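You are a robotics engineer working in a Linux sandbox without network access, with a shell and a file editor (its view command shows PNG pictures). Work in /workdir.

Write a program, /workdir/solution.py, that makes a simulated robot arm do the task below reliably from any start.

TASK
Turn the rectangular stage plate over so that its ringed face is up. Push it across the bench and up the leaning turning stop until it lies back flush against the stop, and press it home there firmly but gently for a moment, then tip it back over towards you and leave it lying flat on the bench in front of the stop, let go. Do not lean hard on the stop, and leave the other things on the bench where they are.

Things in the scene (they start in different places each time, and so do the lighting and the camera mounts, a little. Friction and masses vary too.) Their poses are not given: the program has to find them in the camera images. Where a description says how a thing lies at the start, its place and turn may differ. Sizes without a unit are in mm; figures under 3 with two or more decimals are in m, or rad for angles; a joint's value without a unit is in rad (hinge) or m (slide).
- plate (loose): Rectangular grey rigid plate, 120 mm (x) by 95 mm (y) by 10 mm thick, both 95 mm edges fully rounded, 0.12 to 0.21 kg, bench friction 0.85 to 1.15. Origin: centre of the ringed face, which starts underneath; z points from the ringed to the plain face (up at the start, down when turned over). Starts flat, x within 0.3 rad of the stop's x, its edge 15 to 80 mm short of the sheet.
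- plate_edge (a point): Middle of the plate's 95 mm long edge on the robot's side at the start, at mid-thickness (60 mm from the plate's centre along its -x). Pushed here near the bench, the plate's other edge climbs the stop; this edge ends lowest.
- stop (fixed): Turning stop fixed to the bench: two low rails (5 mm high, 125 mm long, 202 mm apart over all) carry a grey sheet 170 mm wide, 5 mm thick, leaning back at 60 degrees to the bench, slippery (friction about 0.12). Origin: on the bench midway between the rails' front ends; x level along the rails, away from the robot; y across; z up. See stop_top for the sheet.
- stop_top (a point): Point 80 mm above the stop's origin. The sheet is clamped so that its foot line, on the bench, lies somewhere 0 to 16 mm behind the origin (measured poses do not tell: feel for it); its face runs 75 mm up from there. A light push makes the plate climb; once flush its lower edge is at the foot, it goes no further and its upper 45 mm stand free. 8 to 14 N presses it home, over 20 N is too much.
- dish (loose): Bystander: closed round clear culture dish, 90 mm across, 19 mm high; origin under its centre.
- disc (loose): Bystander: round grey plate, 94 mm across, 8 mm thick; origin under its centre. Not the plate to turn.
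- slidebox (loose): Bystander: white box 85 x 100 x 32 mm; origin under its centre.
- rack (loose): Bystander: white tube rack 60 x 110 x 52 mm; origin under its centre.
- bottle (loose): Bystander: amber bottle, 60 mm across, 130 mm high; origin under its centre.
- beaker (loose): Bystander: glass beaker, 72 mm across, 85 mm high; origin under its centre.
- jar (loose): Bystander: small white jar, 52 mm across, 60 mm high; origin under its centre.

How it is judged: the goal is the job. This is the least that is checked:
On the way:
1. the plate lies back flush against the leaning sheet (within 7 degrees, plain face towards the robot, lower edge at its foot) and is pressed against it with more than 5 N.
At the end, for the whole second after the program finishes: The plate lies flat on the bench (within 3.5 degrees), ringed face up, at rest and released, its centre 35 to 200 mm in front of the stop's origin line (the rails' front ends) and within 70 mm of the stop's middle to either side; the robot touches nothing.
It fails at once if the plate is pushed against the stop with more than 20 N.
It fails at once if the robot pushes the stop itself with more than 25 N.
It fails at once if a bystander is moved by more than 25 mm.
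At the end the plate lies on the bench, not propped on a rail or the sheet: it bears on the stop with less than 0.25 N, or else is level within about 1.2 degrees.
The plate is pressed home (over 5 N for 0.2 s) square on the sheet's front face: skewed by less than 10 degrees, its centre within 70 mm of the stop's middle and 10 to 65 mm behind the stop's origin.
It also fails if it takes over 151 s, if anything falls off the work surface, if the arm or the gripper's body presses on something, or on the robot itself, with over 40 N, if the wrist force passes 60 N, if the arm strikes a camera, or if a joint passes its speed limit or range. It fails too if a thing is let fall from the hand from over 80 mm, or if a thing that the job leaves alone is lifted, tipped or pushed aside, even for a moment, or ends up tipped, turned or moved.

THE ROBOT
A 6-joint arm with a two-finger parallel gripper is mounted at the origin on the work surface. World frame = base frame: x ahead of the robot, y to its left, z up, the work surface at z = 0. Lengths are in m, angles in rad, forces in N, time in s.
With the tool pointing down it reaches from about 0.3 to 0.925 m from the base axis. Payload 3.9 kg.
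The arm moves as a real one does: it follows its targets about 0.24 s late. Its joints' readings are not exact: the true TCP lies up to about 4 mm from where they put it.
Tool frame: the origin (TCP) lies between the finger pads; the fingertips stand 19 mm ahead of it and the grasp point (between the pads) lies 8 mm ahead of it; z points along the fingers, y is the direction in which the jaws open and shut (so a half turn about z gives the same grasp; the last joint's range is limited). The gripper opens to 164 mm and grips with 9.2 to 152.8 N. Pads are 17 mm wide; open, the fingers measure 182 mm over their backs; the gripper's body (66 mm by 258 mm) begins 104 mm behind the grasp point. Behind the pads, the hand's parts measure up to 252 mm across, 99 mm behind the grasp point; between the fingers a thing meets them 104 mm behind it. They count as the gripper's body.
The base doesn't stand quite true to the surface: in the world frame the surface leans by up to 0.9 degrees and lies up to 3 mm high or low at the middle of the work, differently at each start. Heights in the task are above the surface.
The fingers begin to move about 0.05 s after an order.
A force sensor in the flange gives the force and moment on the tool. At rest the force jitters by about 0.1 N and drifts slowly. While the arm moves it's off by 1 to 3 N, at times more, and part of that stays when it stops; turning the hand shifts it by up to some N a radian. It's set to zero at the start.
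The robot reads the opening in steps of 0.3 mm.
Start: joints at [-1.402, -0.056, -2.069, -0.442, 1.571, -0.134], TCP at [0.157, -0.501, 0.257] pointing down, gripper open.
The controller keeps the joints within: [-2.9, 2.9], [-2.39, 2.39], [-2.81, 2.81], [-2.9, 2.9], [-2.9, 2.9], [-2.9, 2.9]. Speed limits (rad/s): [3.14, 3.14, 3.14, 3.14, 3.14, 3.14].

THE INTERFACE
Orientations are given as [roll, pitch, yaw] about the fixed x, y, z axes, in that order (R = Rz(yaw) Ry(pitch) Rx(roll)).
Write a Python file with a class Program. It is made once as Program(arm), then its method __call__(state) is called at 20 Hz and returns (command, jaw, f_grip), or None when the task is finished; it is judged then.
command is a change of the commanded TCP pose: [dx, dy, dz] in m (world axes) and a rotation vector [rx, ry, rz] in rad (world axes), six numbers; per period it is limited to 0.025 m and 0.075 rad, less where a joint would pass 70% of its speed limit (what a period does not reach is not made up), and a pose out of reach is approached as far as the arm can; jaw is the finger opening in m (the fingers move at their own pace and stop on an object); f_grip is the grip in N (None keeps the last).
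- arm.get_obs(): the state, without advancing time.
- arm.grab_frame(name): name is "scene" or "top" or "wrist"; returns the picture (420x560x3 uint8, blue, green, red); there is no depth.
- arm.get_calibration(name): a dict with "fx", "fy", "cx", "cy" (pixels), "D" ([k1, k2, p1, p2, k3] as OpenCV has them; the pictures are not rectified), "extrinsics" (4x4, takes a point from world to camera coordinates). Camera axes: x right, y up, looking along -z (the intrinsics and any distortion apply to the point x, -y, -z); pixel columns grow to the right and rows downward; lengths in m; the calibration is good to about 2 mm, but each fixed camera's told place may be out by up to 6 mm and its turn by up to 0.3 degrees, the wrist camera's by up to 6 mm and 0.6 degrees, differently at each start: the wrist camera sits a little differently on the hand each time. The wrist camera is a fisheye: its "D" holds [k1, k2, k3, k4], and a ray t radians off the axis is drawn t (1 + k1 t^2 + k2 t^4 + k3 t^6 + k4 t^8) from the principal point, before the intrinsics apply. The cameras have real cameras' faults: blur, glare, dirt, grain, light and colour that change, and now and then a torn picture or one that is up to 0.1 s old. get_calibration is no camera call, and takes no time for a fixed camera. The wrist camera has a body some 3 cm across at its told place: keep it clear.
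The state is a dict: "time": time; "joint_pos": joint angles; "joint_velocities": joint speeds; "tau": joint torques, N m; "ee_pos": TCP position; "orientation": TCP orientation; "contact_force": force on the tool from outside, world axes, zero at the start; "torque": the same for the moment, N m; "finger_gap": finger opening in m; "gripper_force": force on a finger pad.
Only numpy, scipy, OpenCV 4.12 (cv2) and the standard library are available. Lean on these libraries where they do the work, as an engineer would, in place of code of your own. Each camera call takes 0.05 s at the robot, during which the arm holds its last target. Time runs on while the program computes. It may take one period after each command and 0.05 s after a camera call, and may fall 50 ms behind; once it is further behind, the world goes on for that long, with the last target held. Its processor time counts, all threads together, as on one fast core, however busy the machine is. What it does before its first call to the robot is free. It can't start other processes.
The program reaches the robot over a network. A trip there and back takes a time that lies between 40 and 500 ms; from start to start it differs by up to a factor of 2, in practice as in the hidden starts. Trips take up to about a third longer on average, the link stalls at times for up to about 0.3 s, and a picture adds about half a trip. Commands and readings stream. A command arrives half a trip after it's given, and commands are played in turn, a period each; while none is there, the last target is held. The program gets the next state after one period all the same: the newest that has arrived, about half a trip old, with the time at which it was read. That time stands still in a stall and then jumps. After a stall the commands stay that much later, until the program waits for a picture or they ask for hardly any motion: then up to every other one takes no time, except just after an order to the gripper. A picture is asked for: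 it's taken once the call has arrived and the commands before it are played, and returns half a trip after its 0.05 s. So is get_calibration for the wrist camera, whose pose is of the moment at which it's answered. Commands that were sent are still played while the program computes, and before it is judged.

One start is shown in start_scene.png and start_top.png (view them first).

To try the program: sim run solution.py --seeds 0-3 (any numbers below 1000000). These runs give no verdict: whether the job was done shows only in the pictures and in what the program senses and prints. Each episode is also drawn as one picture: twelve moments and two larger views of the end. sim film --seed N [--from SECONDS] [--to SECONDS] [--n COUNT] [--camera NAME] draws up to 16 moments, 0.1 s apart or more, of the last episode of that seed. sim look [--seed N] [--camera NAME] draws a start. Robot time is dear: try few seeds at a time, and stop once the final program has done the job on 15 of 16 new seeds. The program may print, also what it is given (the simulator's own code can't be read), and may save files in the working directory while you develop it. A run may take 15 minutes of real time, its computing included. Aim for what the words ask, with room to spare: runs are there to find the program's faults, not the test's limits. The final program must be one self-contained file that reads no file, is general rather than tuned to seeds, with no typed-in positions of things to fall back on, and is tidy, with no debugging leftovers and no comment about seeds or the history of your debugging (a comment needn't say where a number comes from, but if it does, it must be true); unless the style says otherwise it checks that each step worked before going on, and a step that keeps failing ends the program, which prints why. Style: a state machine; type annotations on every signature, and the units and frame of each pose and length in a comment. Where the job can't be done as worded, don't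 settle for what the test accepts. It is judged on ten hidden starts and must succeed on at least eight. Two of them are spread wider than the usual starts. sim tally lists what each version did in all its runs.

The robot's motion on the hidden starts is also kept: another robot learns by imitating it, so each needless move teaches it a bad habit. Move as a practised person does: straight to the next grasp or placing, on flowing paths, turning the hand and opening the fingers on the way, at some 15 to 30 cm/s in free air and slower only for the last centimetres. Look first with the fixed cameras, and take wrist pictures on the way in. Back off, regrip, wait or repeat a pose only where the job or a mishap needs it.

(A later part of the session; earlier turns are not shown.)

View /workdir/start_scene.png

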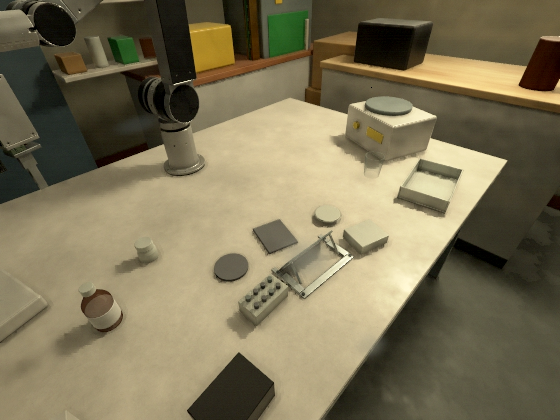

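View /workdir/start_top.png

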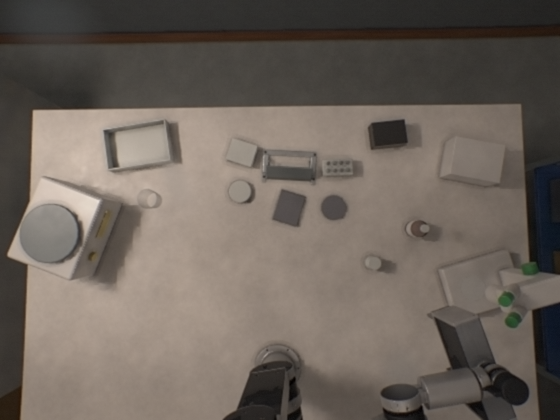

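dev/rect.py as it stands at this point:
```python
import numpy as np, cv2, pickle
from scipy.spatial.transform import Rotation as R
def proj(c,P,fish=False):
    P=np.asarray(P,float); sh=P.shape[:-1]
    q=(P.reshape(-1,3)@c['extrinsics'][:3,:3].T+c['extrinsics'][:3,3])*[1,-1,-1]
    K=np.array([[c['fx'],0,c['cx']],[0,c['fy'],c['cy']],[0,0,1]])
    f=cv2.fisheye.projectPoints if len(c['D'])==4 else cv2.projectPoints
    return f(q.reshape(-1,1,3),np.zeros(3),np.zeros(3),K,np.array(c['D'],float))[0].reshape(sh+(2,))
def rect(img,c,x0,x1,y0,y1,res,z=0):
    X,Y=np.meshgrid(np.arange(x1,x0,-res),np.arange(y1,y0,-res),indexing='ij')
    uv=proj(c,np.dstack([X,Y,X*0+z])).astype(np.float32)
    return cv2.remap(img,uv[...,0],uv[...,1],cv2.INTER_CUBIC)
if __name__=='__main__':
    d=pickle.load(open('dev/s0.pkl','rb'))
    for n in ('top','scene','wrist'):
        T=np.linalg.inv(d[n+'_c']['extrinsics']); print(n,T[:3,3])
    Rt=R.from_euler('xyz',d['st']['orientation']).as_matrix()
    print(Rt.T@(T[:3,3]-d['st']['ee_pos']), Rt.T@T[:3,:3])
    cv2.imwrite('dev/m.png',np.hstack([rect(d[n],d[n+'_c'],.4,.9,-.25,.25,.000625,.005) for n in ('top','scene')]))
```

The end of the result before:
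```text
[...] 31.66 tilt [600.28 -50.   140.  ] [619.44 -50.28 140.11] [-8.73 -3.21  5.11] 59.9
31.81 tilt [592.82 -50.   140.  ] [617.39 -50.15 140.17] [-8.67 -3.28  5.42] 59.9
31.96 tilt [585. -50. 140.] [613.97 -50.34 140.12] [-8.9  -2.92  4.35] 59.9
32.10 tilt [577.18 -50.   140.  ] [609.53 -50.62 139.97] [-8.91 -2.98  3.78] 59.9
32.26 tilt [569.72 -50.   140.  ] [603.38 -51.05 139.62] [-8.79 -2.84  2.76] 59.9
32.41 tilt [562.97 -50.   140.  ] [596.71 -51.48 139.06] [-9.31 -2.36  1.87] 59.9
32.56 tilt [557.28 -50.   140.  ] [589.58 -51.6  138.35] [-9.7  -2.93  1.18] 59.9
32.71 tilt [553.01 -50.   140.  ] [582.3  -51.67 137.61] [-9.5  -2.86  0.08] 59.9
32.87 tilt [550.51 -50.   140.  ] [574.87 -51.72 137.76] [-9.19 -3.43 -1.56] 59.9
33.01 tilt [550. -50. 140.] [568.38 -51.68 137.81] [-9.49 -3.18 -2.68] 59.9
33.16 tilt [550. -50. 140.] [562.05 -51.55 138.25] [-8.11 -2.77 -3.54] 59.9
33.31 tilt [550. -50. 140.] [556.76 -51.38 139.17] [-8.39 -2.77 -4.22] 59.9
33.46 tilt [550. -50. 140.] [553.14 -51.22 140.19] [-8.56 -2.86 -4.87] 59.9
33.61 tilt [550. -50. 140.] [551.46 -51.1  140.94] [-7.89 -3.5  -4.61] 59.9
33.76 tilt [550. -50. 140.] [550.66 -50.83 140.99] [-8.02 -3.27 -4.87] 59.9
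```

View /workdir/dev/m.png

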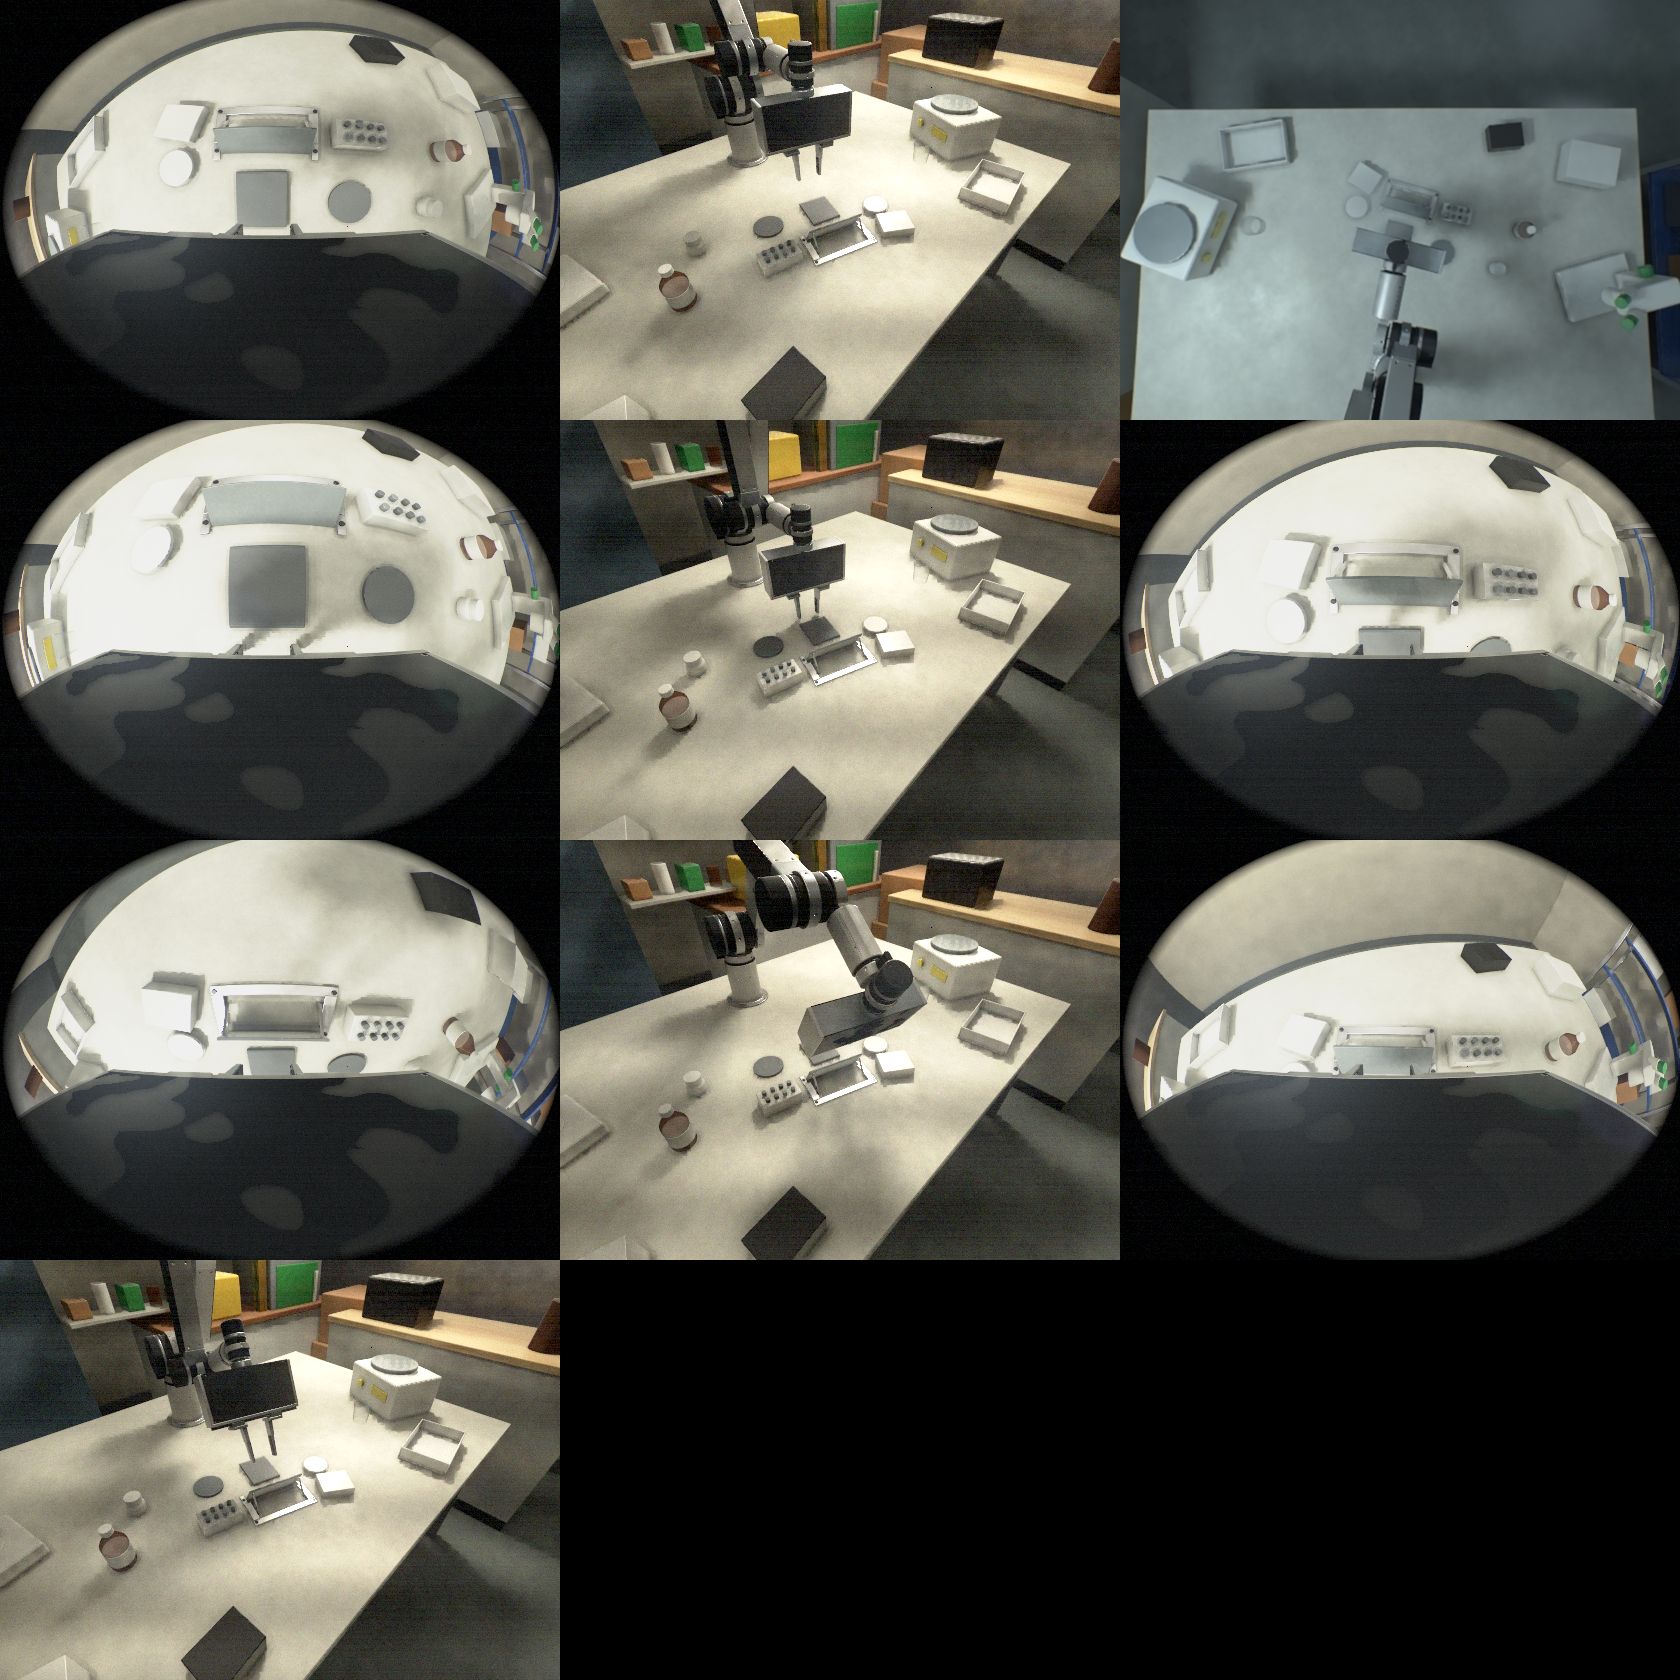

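```bash
cd /workdir; cat > dev/a1.py <<'E'
import sys; sys.path.insert(0,'dev')
from rect import *
np.set_printoptions(precision=4,suppress=True,linewidth=200)
L,P=pickle.load(open('dev/e1.pkl','rb'))
W=[p for p in P if p[0]=='wrist']
for p in W:
    T=np.linalg.inv(p[2]['extrinsics']); Rt=R.from_euler('xyz',p[3]['orientation']).as_matrix()
    print(Rt.T@(T[:3,3]-p[3]['ee_pos']), R.from_matrix(Rt.T@T[:3,:3]).as_rotvec(), p[3]['joint_pos'])
def rr(p,z):
    yaw=-.29; U,V=np.meshgrid(np.arange(.14,-.2,-.0004),np.arange(.13,-.13,-.0004),indexing='ij')
    X=.565+U*np.cos(yaw)-V*np.sin(yaw); Y=-.04+U*np.sin(yaw)+V*np.cos(yaw)
    uv=proj(p[2],np.dstack([X,Y,X*0+z])).astype(np.float32)
    return cv2.remap(p[1],uv[...,0],uv[...,1],cv2.INTER_CUBIC)
cv2.imwrite('dev/m.png',np.vstack([np.hstack([rr(W[i],.008) for i in (0,1)]),np.hstack([rr(W[i],.008) for i in (2,3)])]))
cv2.imwrite('dev/m2.png',np.vstack([cv2.resize(W[1][1][30:250,100:440],None,fx=4,fy=4,interpolation=cv2.INTER_CUBIC),cv2.resize(P[-1][1][120:240,190:360],None,fx=8,fy=8,interpolation=cv2.INTER_CUBIC)]))
# kinematics (product of exponentials)
from scipy.optimize import least_squares
S=L[::6]; Q=np.array([l['joint_pos'] for l in S]); X=np.array([l['ee_pos'] for l in S]); O=R.from_euler('xyz',[l['orientation'] for l in S])
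print(Q[[0,12,30,-20,-1]])
a=[l for l in L if l['tag']=='touch'][-8]; b=[l for l in L if l['tag']=='hold'][-1]
print(b['tau']-a['tau'], (b['joint_pos']-a['joint_pos'])*1e3, b['contact_force']-a['contact_force'], b['torque']-a['torque'])
E
python3 dev/a1.py
```

View /workdir/dev/m.png

View /workdir/dev/m2.png

```text
[ 0.0667  0.0205 -0.2147] [2.1198 2.1233 0.2026] [-0.2016 -0.0502 -2.4385 -0.8188  1.5705  0.0684]
[ 0.0667  0.0205 -0.2147] [2.1198 2.1232 0.2026] [-0.1464  0.3341 -2.73   -1.4946  1.5704  0.1236]
[ 0.0667  0.0205 -0.2147] [2.1199 2.1232 0.2026] [-0.1744  0.2925 -2.3483 -1.0714  1.5704  0.0956]
[ 0.0667  0.0205 -0.2147] [2.1199 2.1233 0.2026] [-0.2098  0.6479 -1.2325  0.2882  1.6045  0.0497]
[ 0.0667  0.0205 -0.2147] [2.1198 2.1232 0.2026] [-0.2016  0.521  -2.6041 -2.0547  1.5378  0.06  ]
[[-1.4022 -0.056  -2.0695 -0.4414  1.5708 -0.1342]
 [-0.2084 -0.0561 -2.4413 -0.8156  1.5708  0.0668]
 [-0.1464  0.3622 -2.7334 -1.5261  1.5704  0.1236]
 [-0.1742  0.2919 -2.3522 -1.0748  1.5704  0.0958]
 [-0.2026  0.5167 -2.6016 -2.0461  1.5386  0.0601]]
[-0.4427 10.6779  4.3844  3.0259 -0.1368  0.2176] [  0.1237   9.7681  -2.9213 -15.7618   0.2312  -0.7288] [-23.1966  -1.8053  43.5485] [0.98   5.9468 0.7607]
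```

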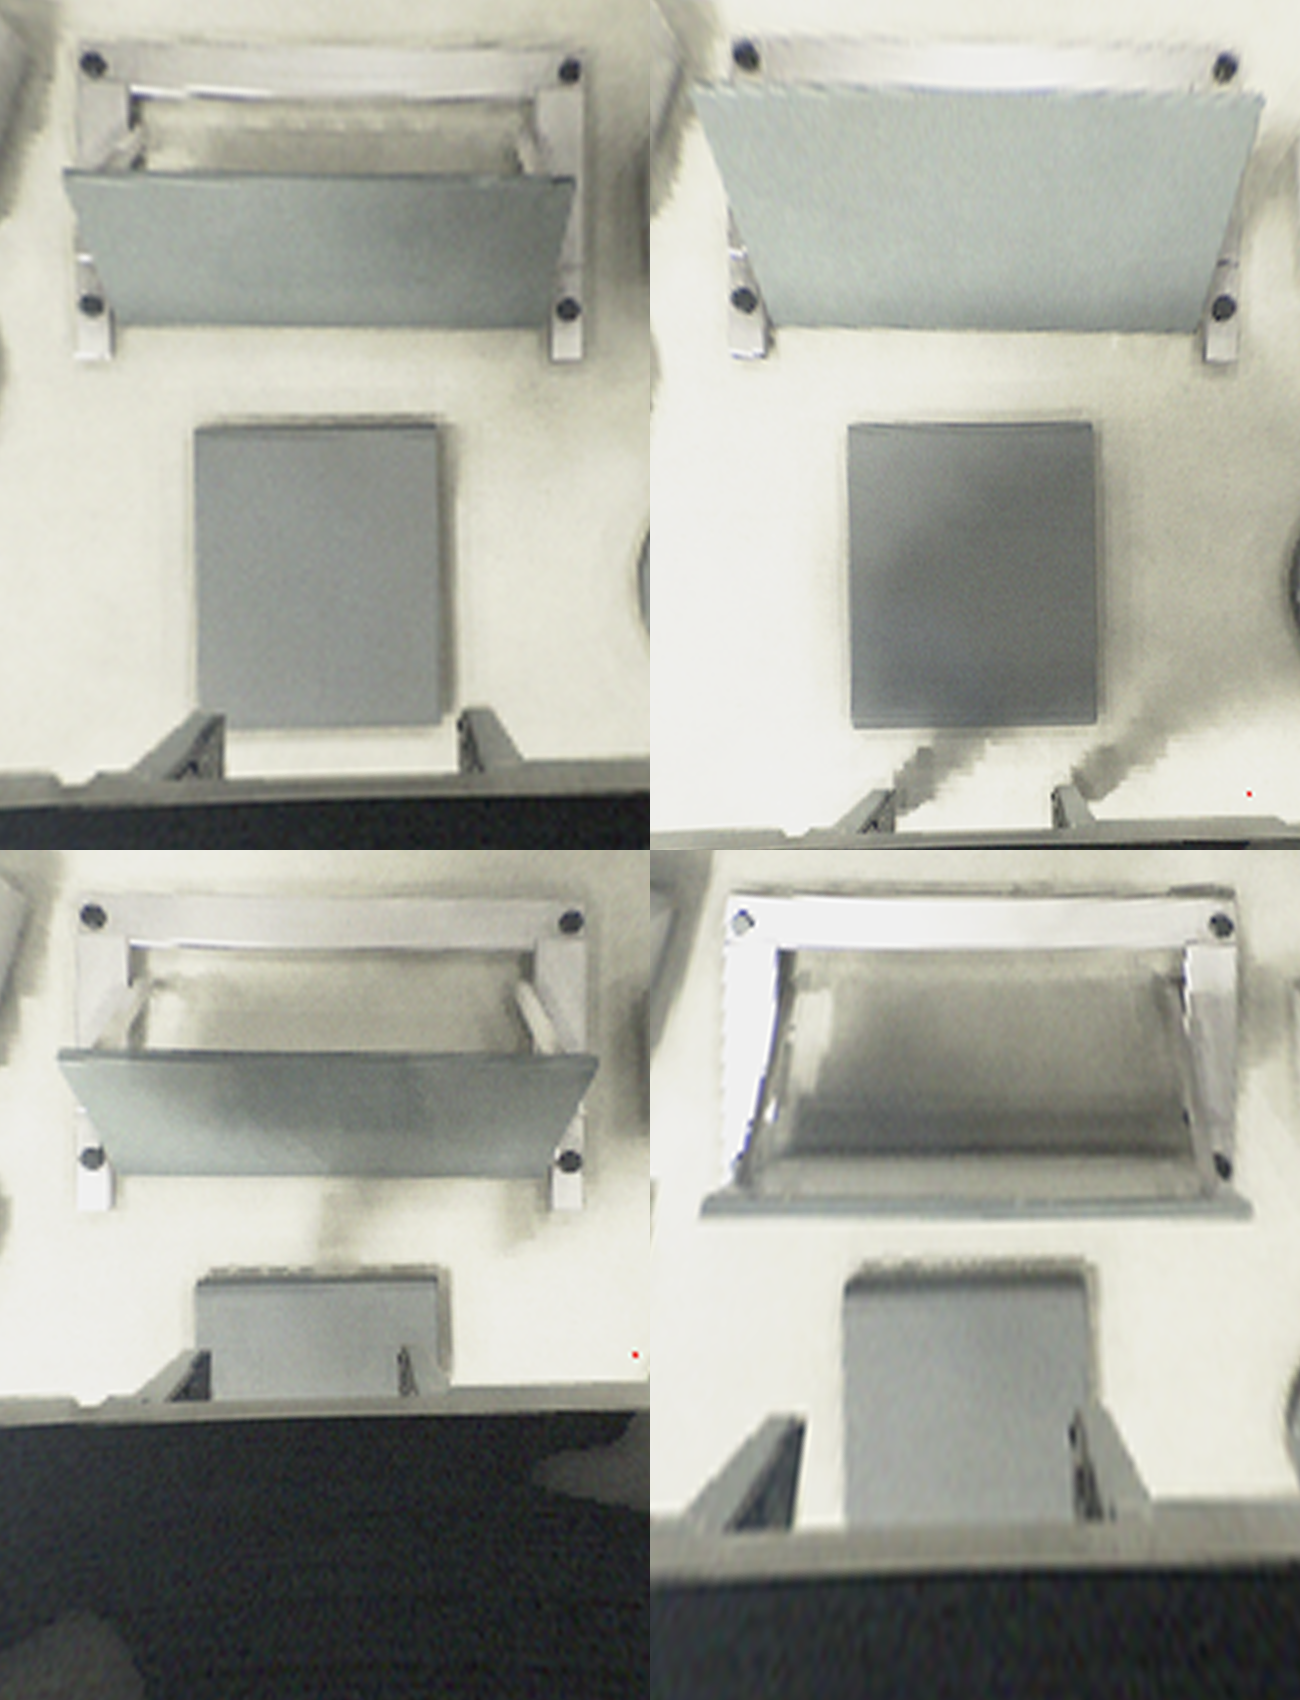

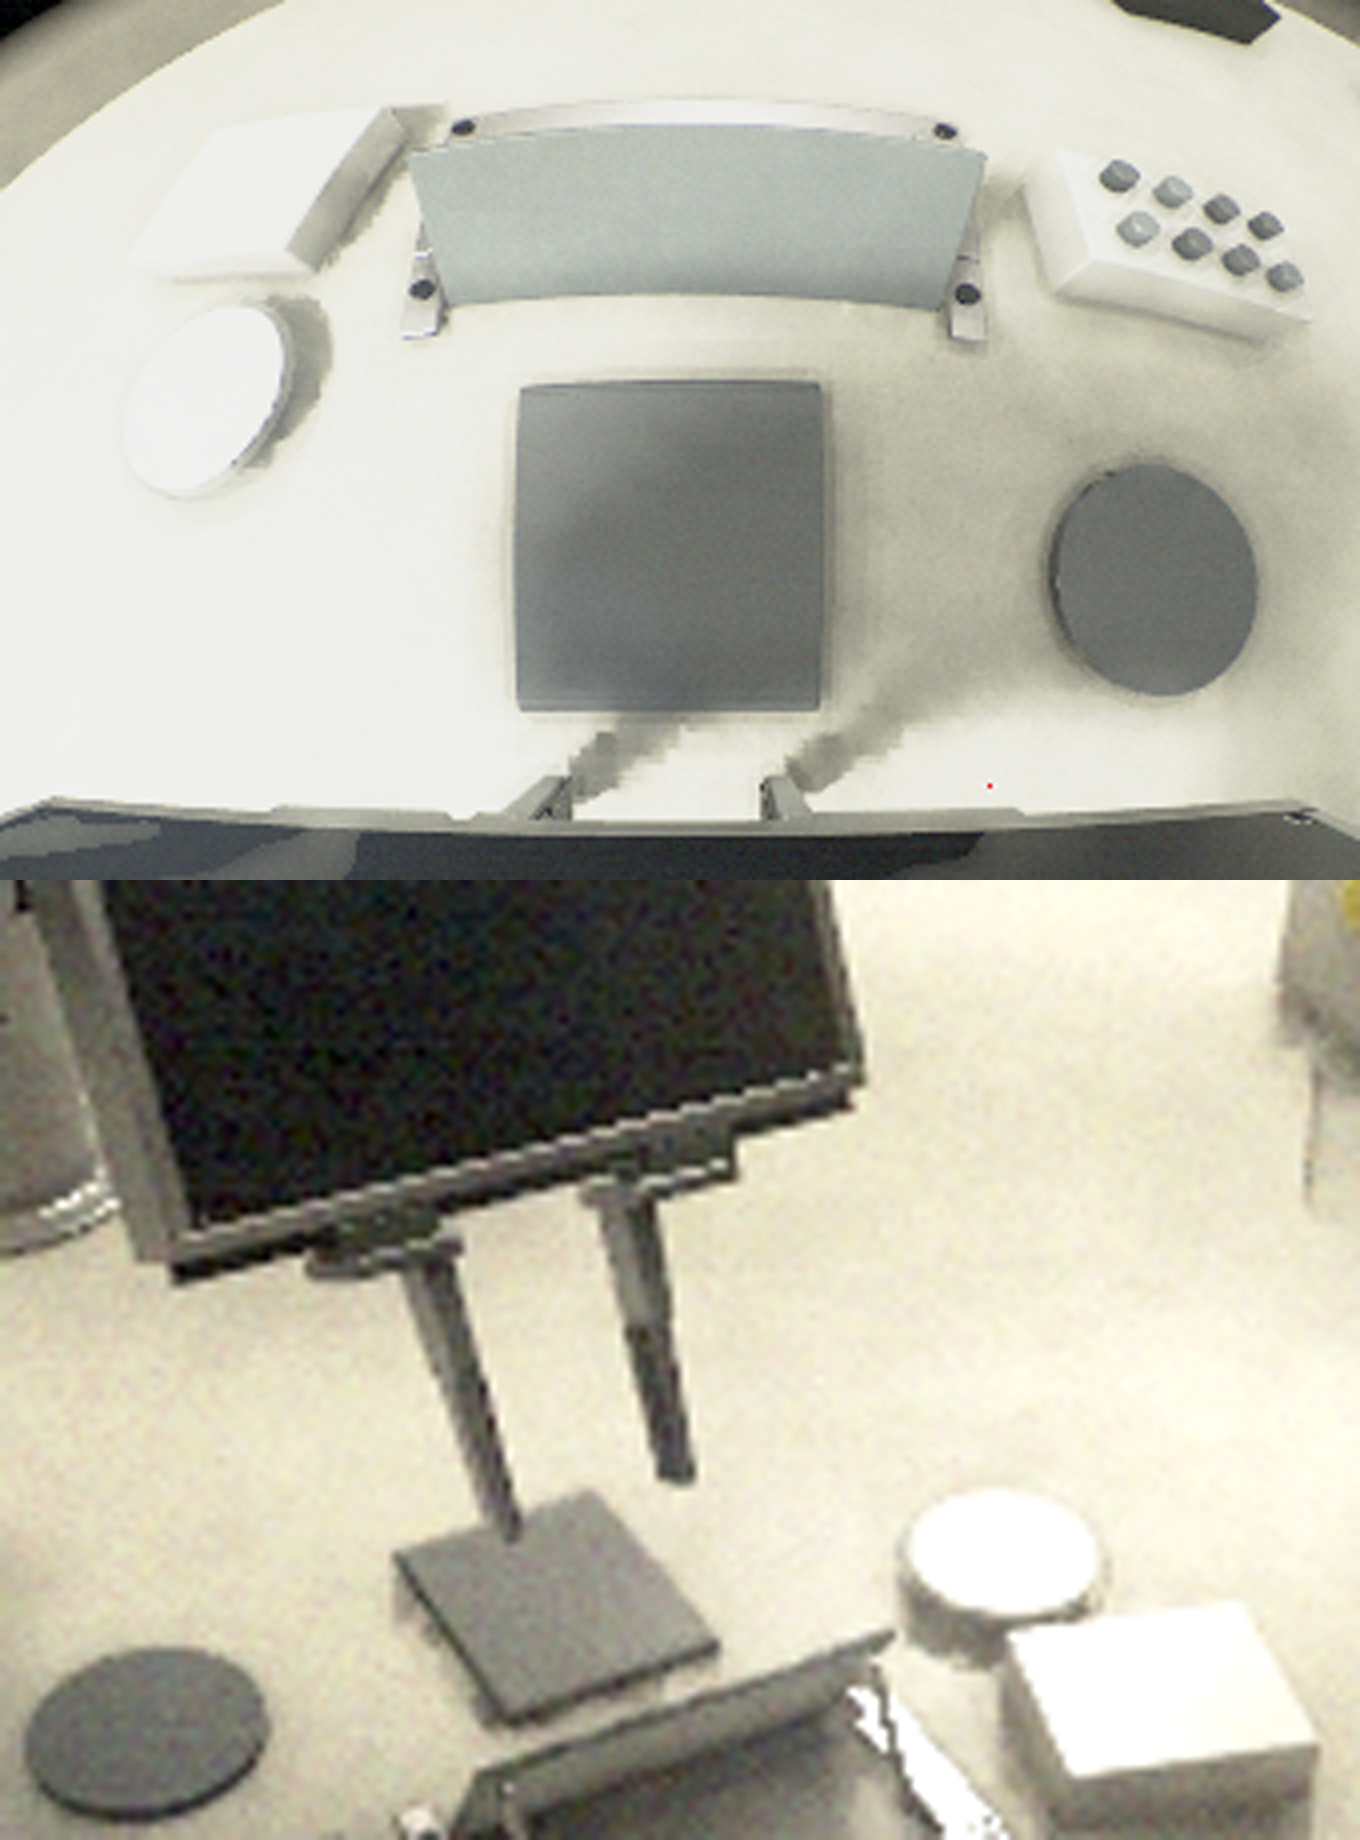

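```bash
cd /workdir; cat > dev/kin.py <<'E'
import pickle,numpy as np
from scipy.spatial.transform import Rotation as R
from scipy.optimize import least_squares
np.set_printoptions(precision=4,suppress=True,linewidth=200)
L,P=pickle.load(open('dev/e1.pkl','rb'))
S=L[::4]; Q=np.array([l['joint_pos'] for l in S]); X=np.array([l['ee_pos'] for l in S]); O=R.from_euler('xyz',[l['orientation'] for l in S]).as_matrix()
def f(p):
    h,a2,a3,a4,t,off,b=p
    r=b+a2*np.sin(Q[:,1])+a3*np.sin(Q[:,1]-Q[:,2])+a4*np.sin(Q[:,1]-Q[:,2]+Q[:,3]); z=h+a2*np.cos(Q[:,1])+a3*np.cos(Q[:,1]-Q[:,2])+a4*np.cos(Q[:,1]-Q[:,2]+Q[:,3])
    W=np.c_[r*np.cos(Q[:,0])-off*np.sin(Q[:,0]),r*np.sin(Q[:,0])+off*np.cos(Q[:,0]),z]
    return (W+O[:,:,2]*t-X).ravel()
s=least_squares(f,[.2,.4,.4,.1,.3,.07,0]); print(s.x,np.abs(s.fun).max())
h,a2,a3,a4,t,off,b=s.x
dmin=np.sqrt(a2**2+a3**2+2*a2*a3*np.cos(2.81)); print(dmin,a2+a3)
for z in (.02,.05,.1,.15):
  for pd in (-30,-15,0,10,20,30,40):
    p=np.radians(pd); zz=z+t*np.cos(p)+a4*np.sin(p)-h; dx=t*np.sin(p)-a4*np.cos(p)
    print(z,pd,'%.3f %.3f'%(np.hypot(np.sqrt(max(dmin**2-zz**2,0))-dx,off),np.hypot(np.sqrt((a2+a3)**2-zz**2)-dx,off)))
E
python3 dev/kin.py
```

```text
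[0.2735 0.423  0.3556 0.2226 0.2863 0.0702 0.    ] 1.7276546859790187e-10
0.14466612577629484 0.7785699998389175
0.02 -30 0.427 1.108
0.02 -15 0.435 1.069
0.02 0 0.370 1.003
0.02 10 0.306 0.948
0.02 20 0.234 0.887
0.02 30 0.164 0.824
0.02 40 0.108 0.761
0.05 -30 0.457 1.112
0.05 -15 0.439 1.070
0.05 0 0.360 1.001
0.05 10 0.286 0.945
0.05 20 0.202 0.883
0.05 30 0.122 0.819
0.05 40 0.075 0.756
0.1 -30 0.481 1.116
0.1 -15 0.432 1.069
0.1 0 0.321 0.995
0.1 10 0.184 0.937
0.1 20 0.132 0.874
0.1 30 0.086 0.809
0.1 40 0.072 0.745
0.15 -30 0.485 1.117
0.15 -15 0.404 1.064
0.15 0 0.233 0.987
0.15 10 0.184 0.925
0.15 20 0.132 0.861
0.15 30 0.086 0.795
0.15 40 0.072 0.731
```

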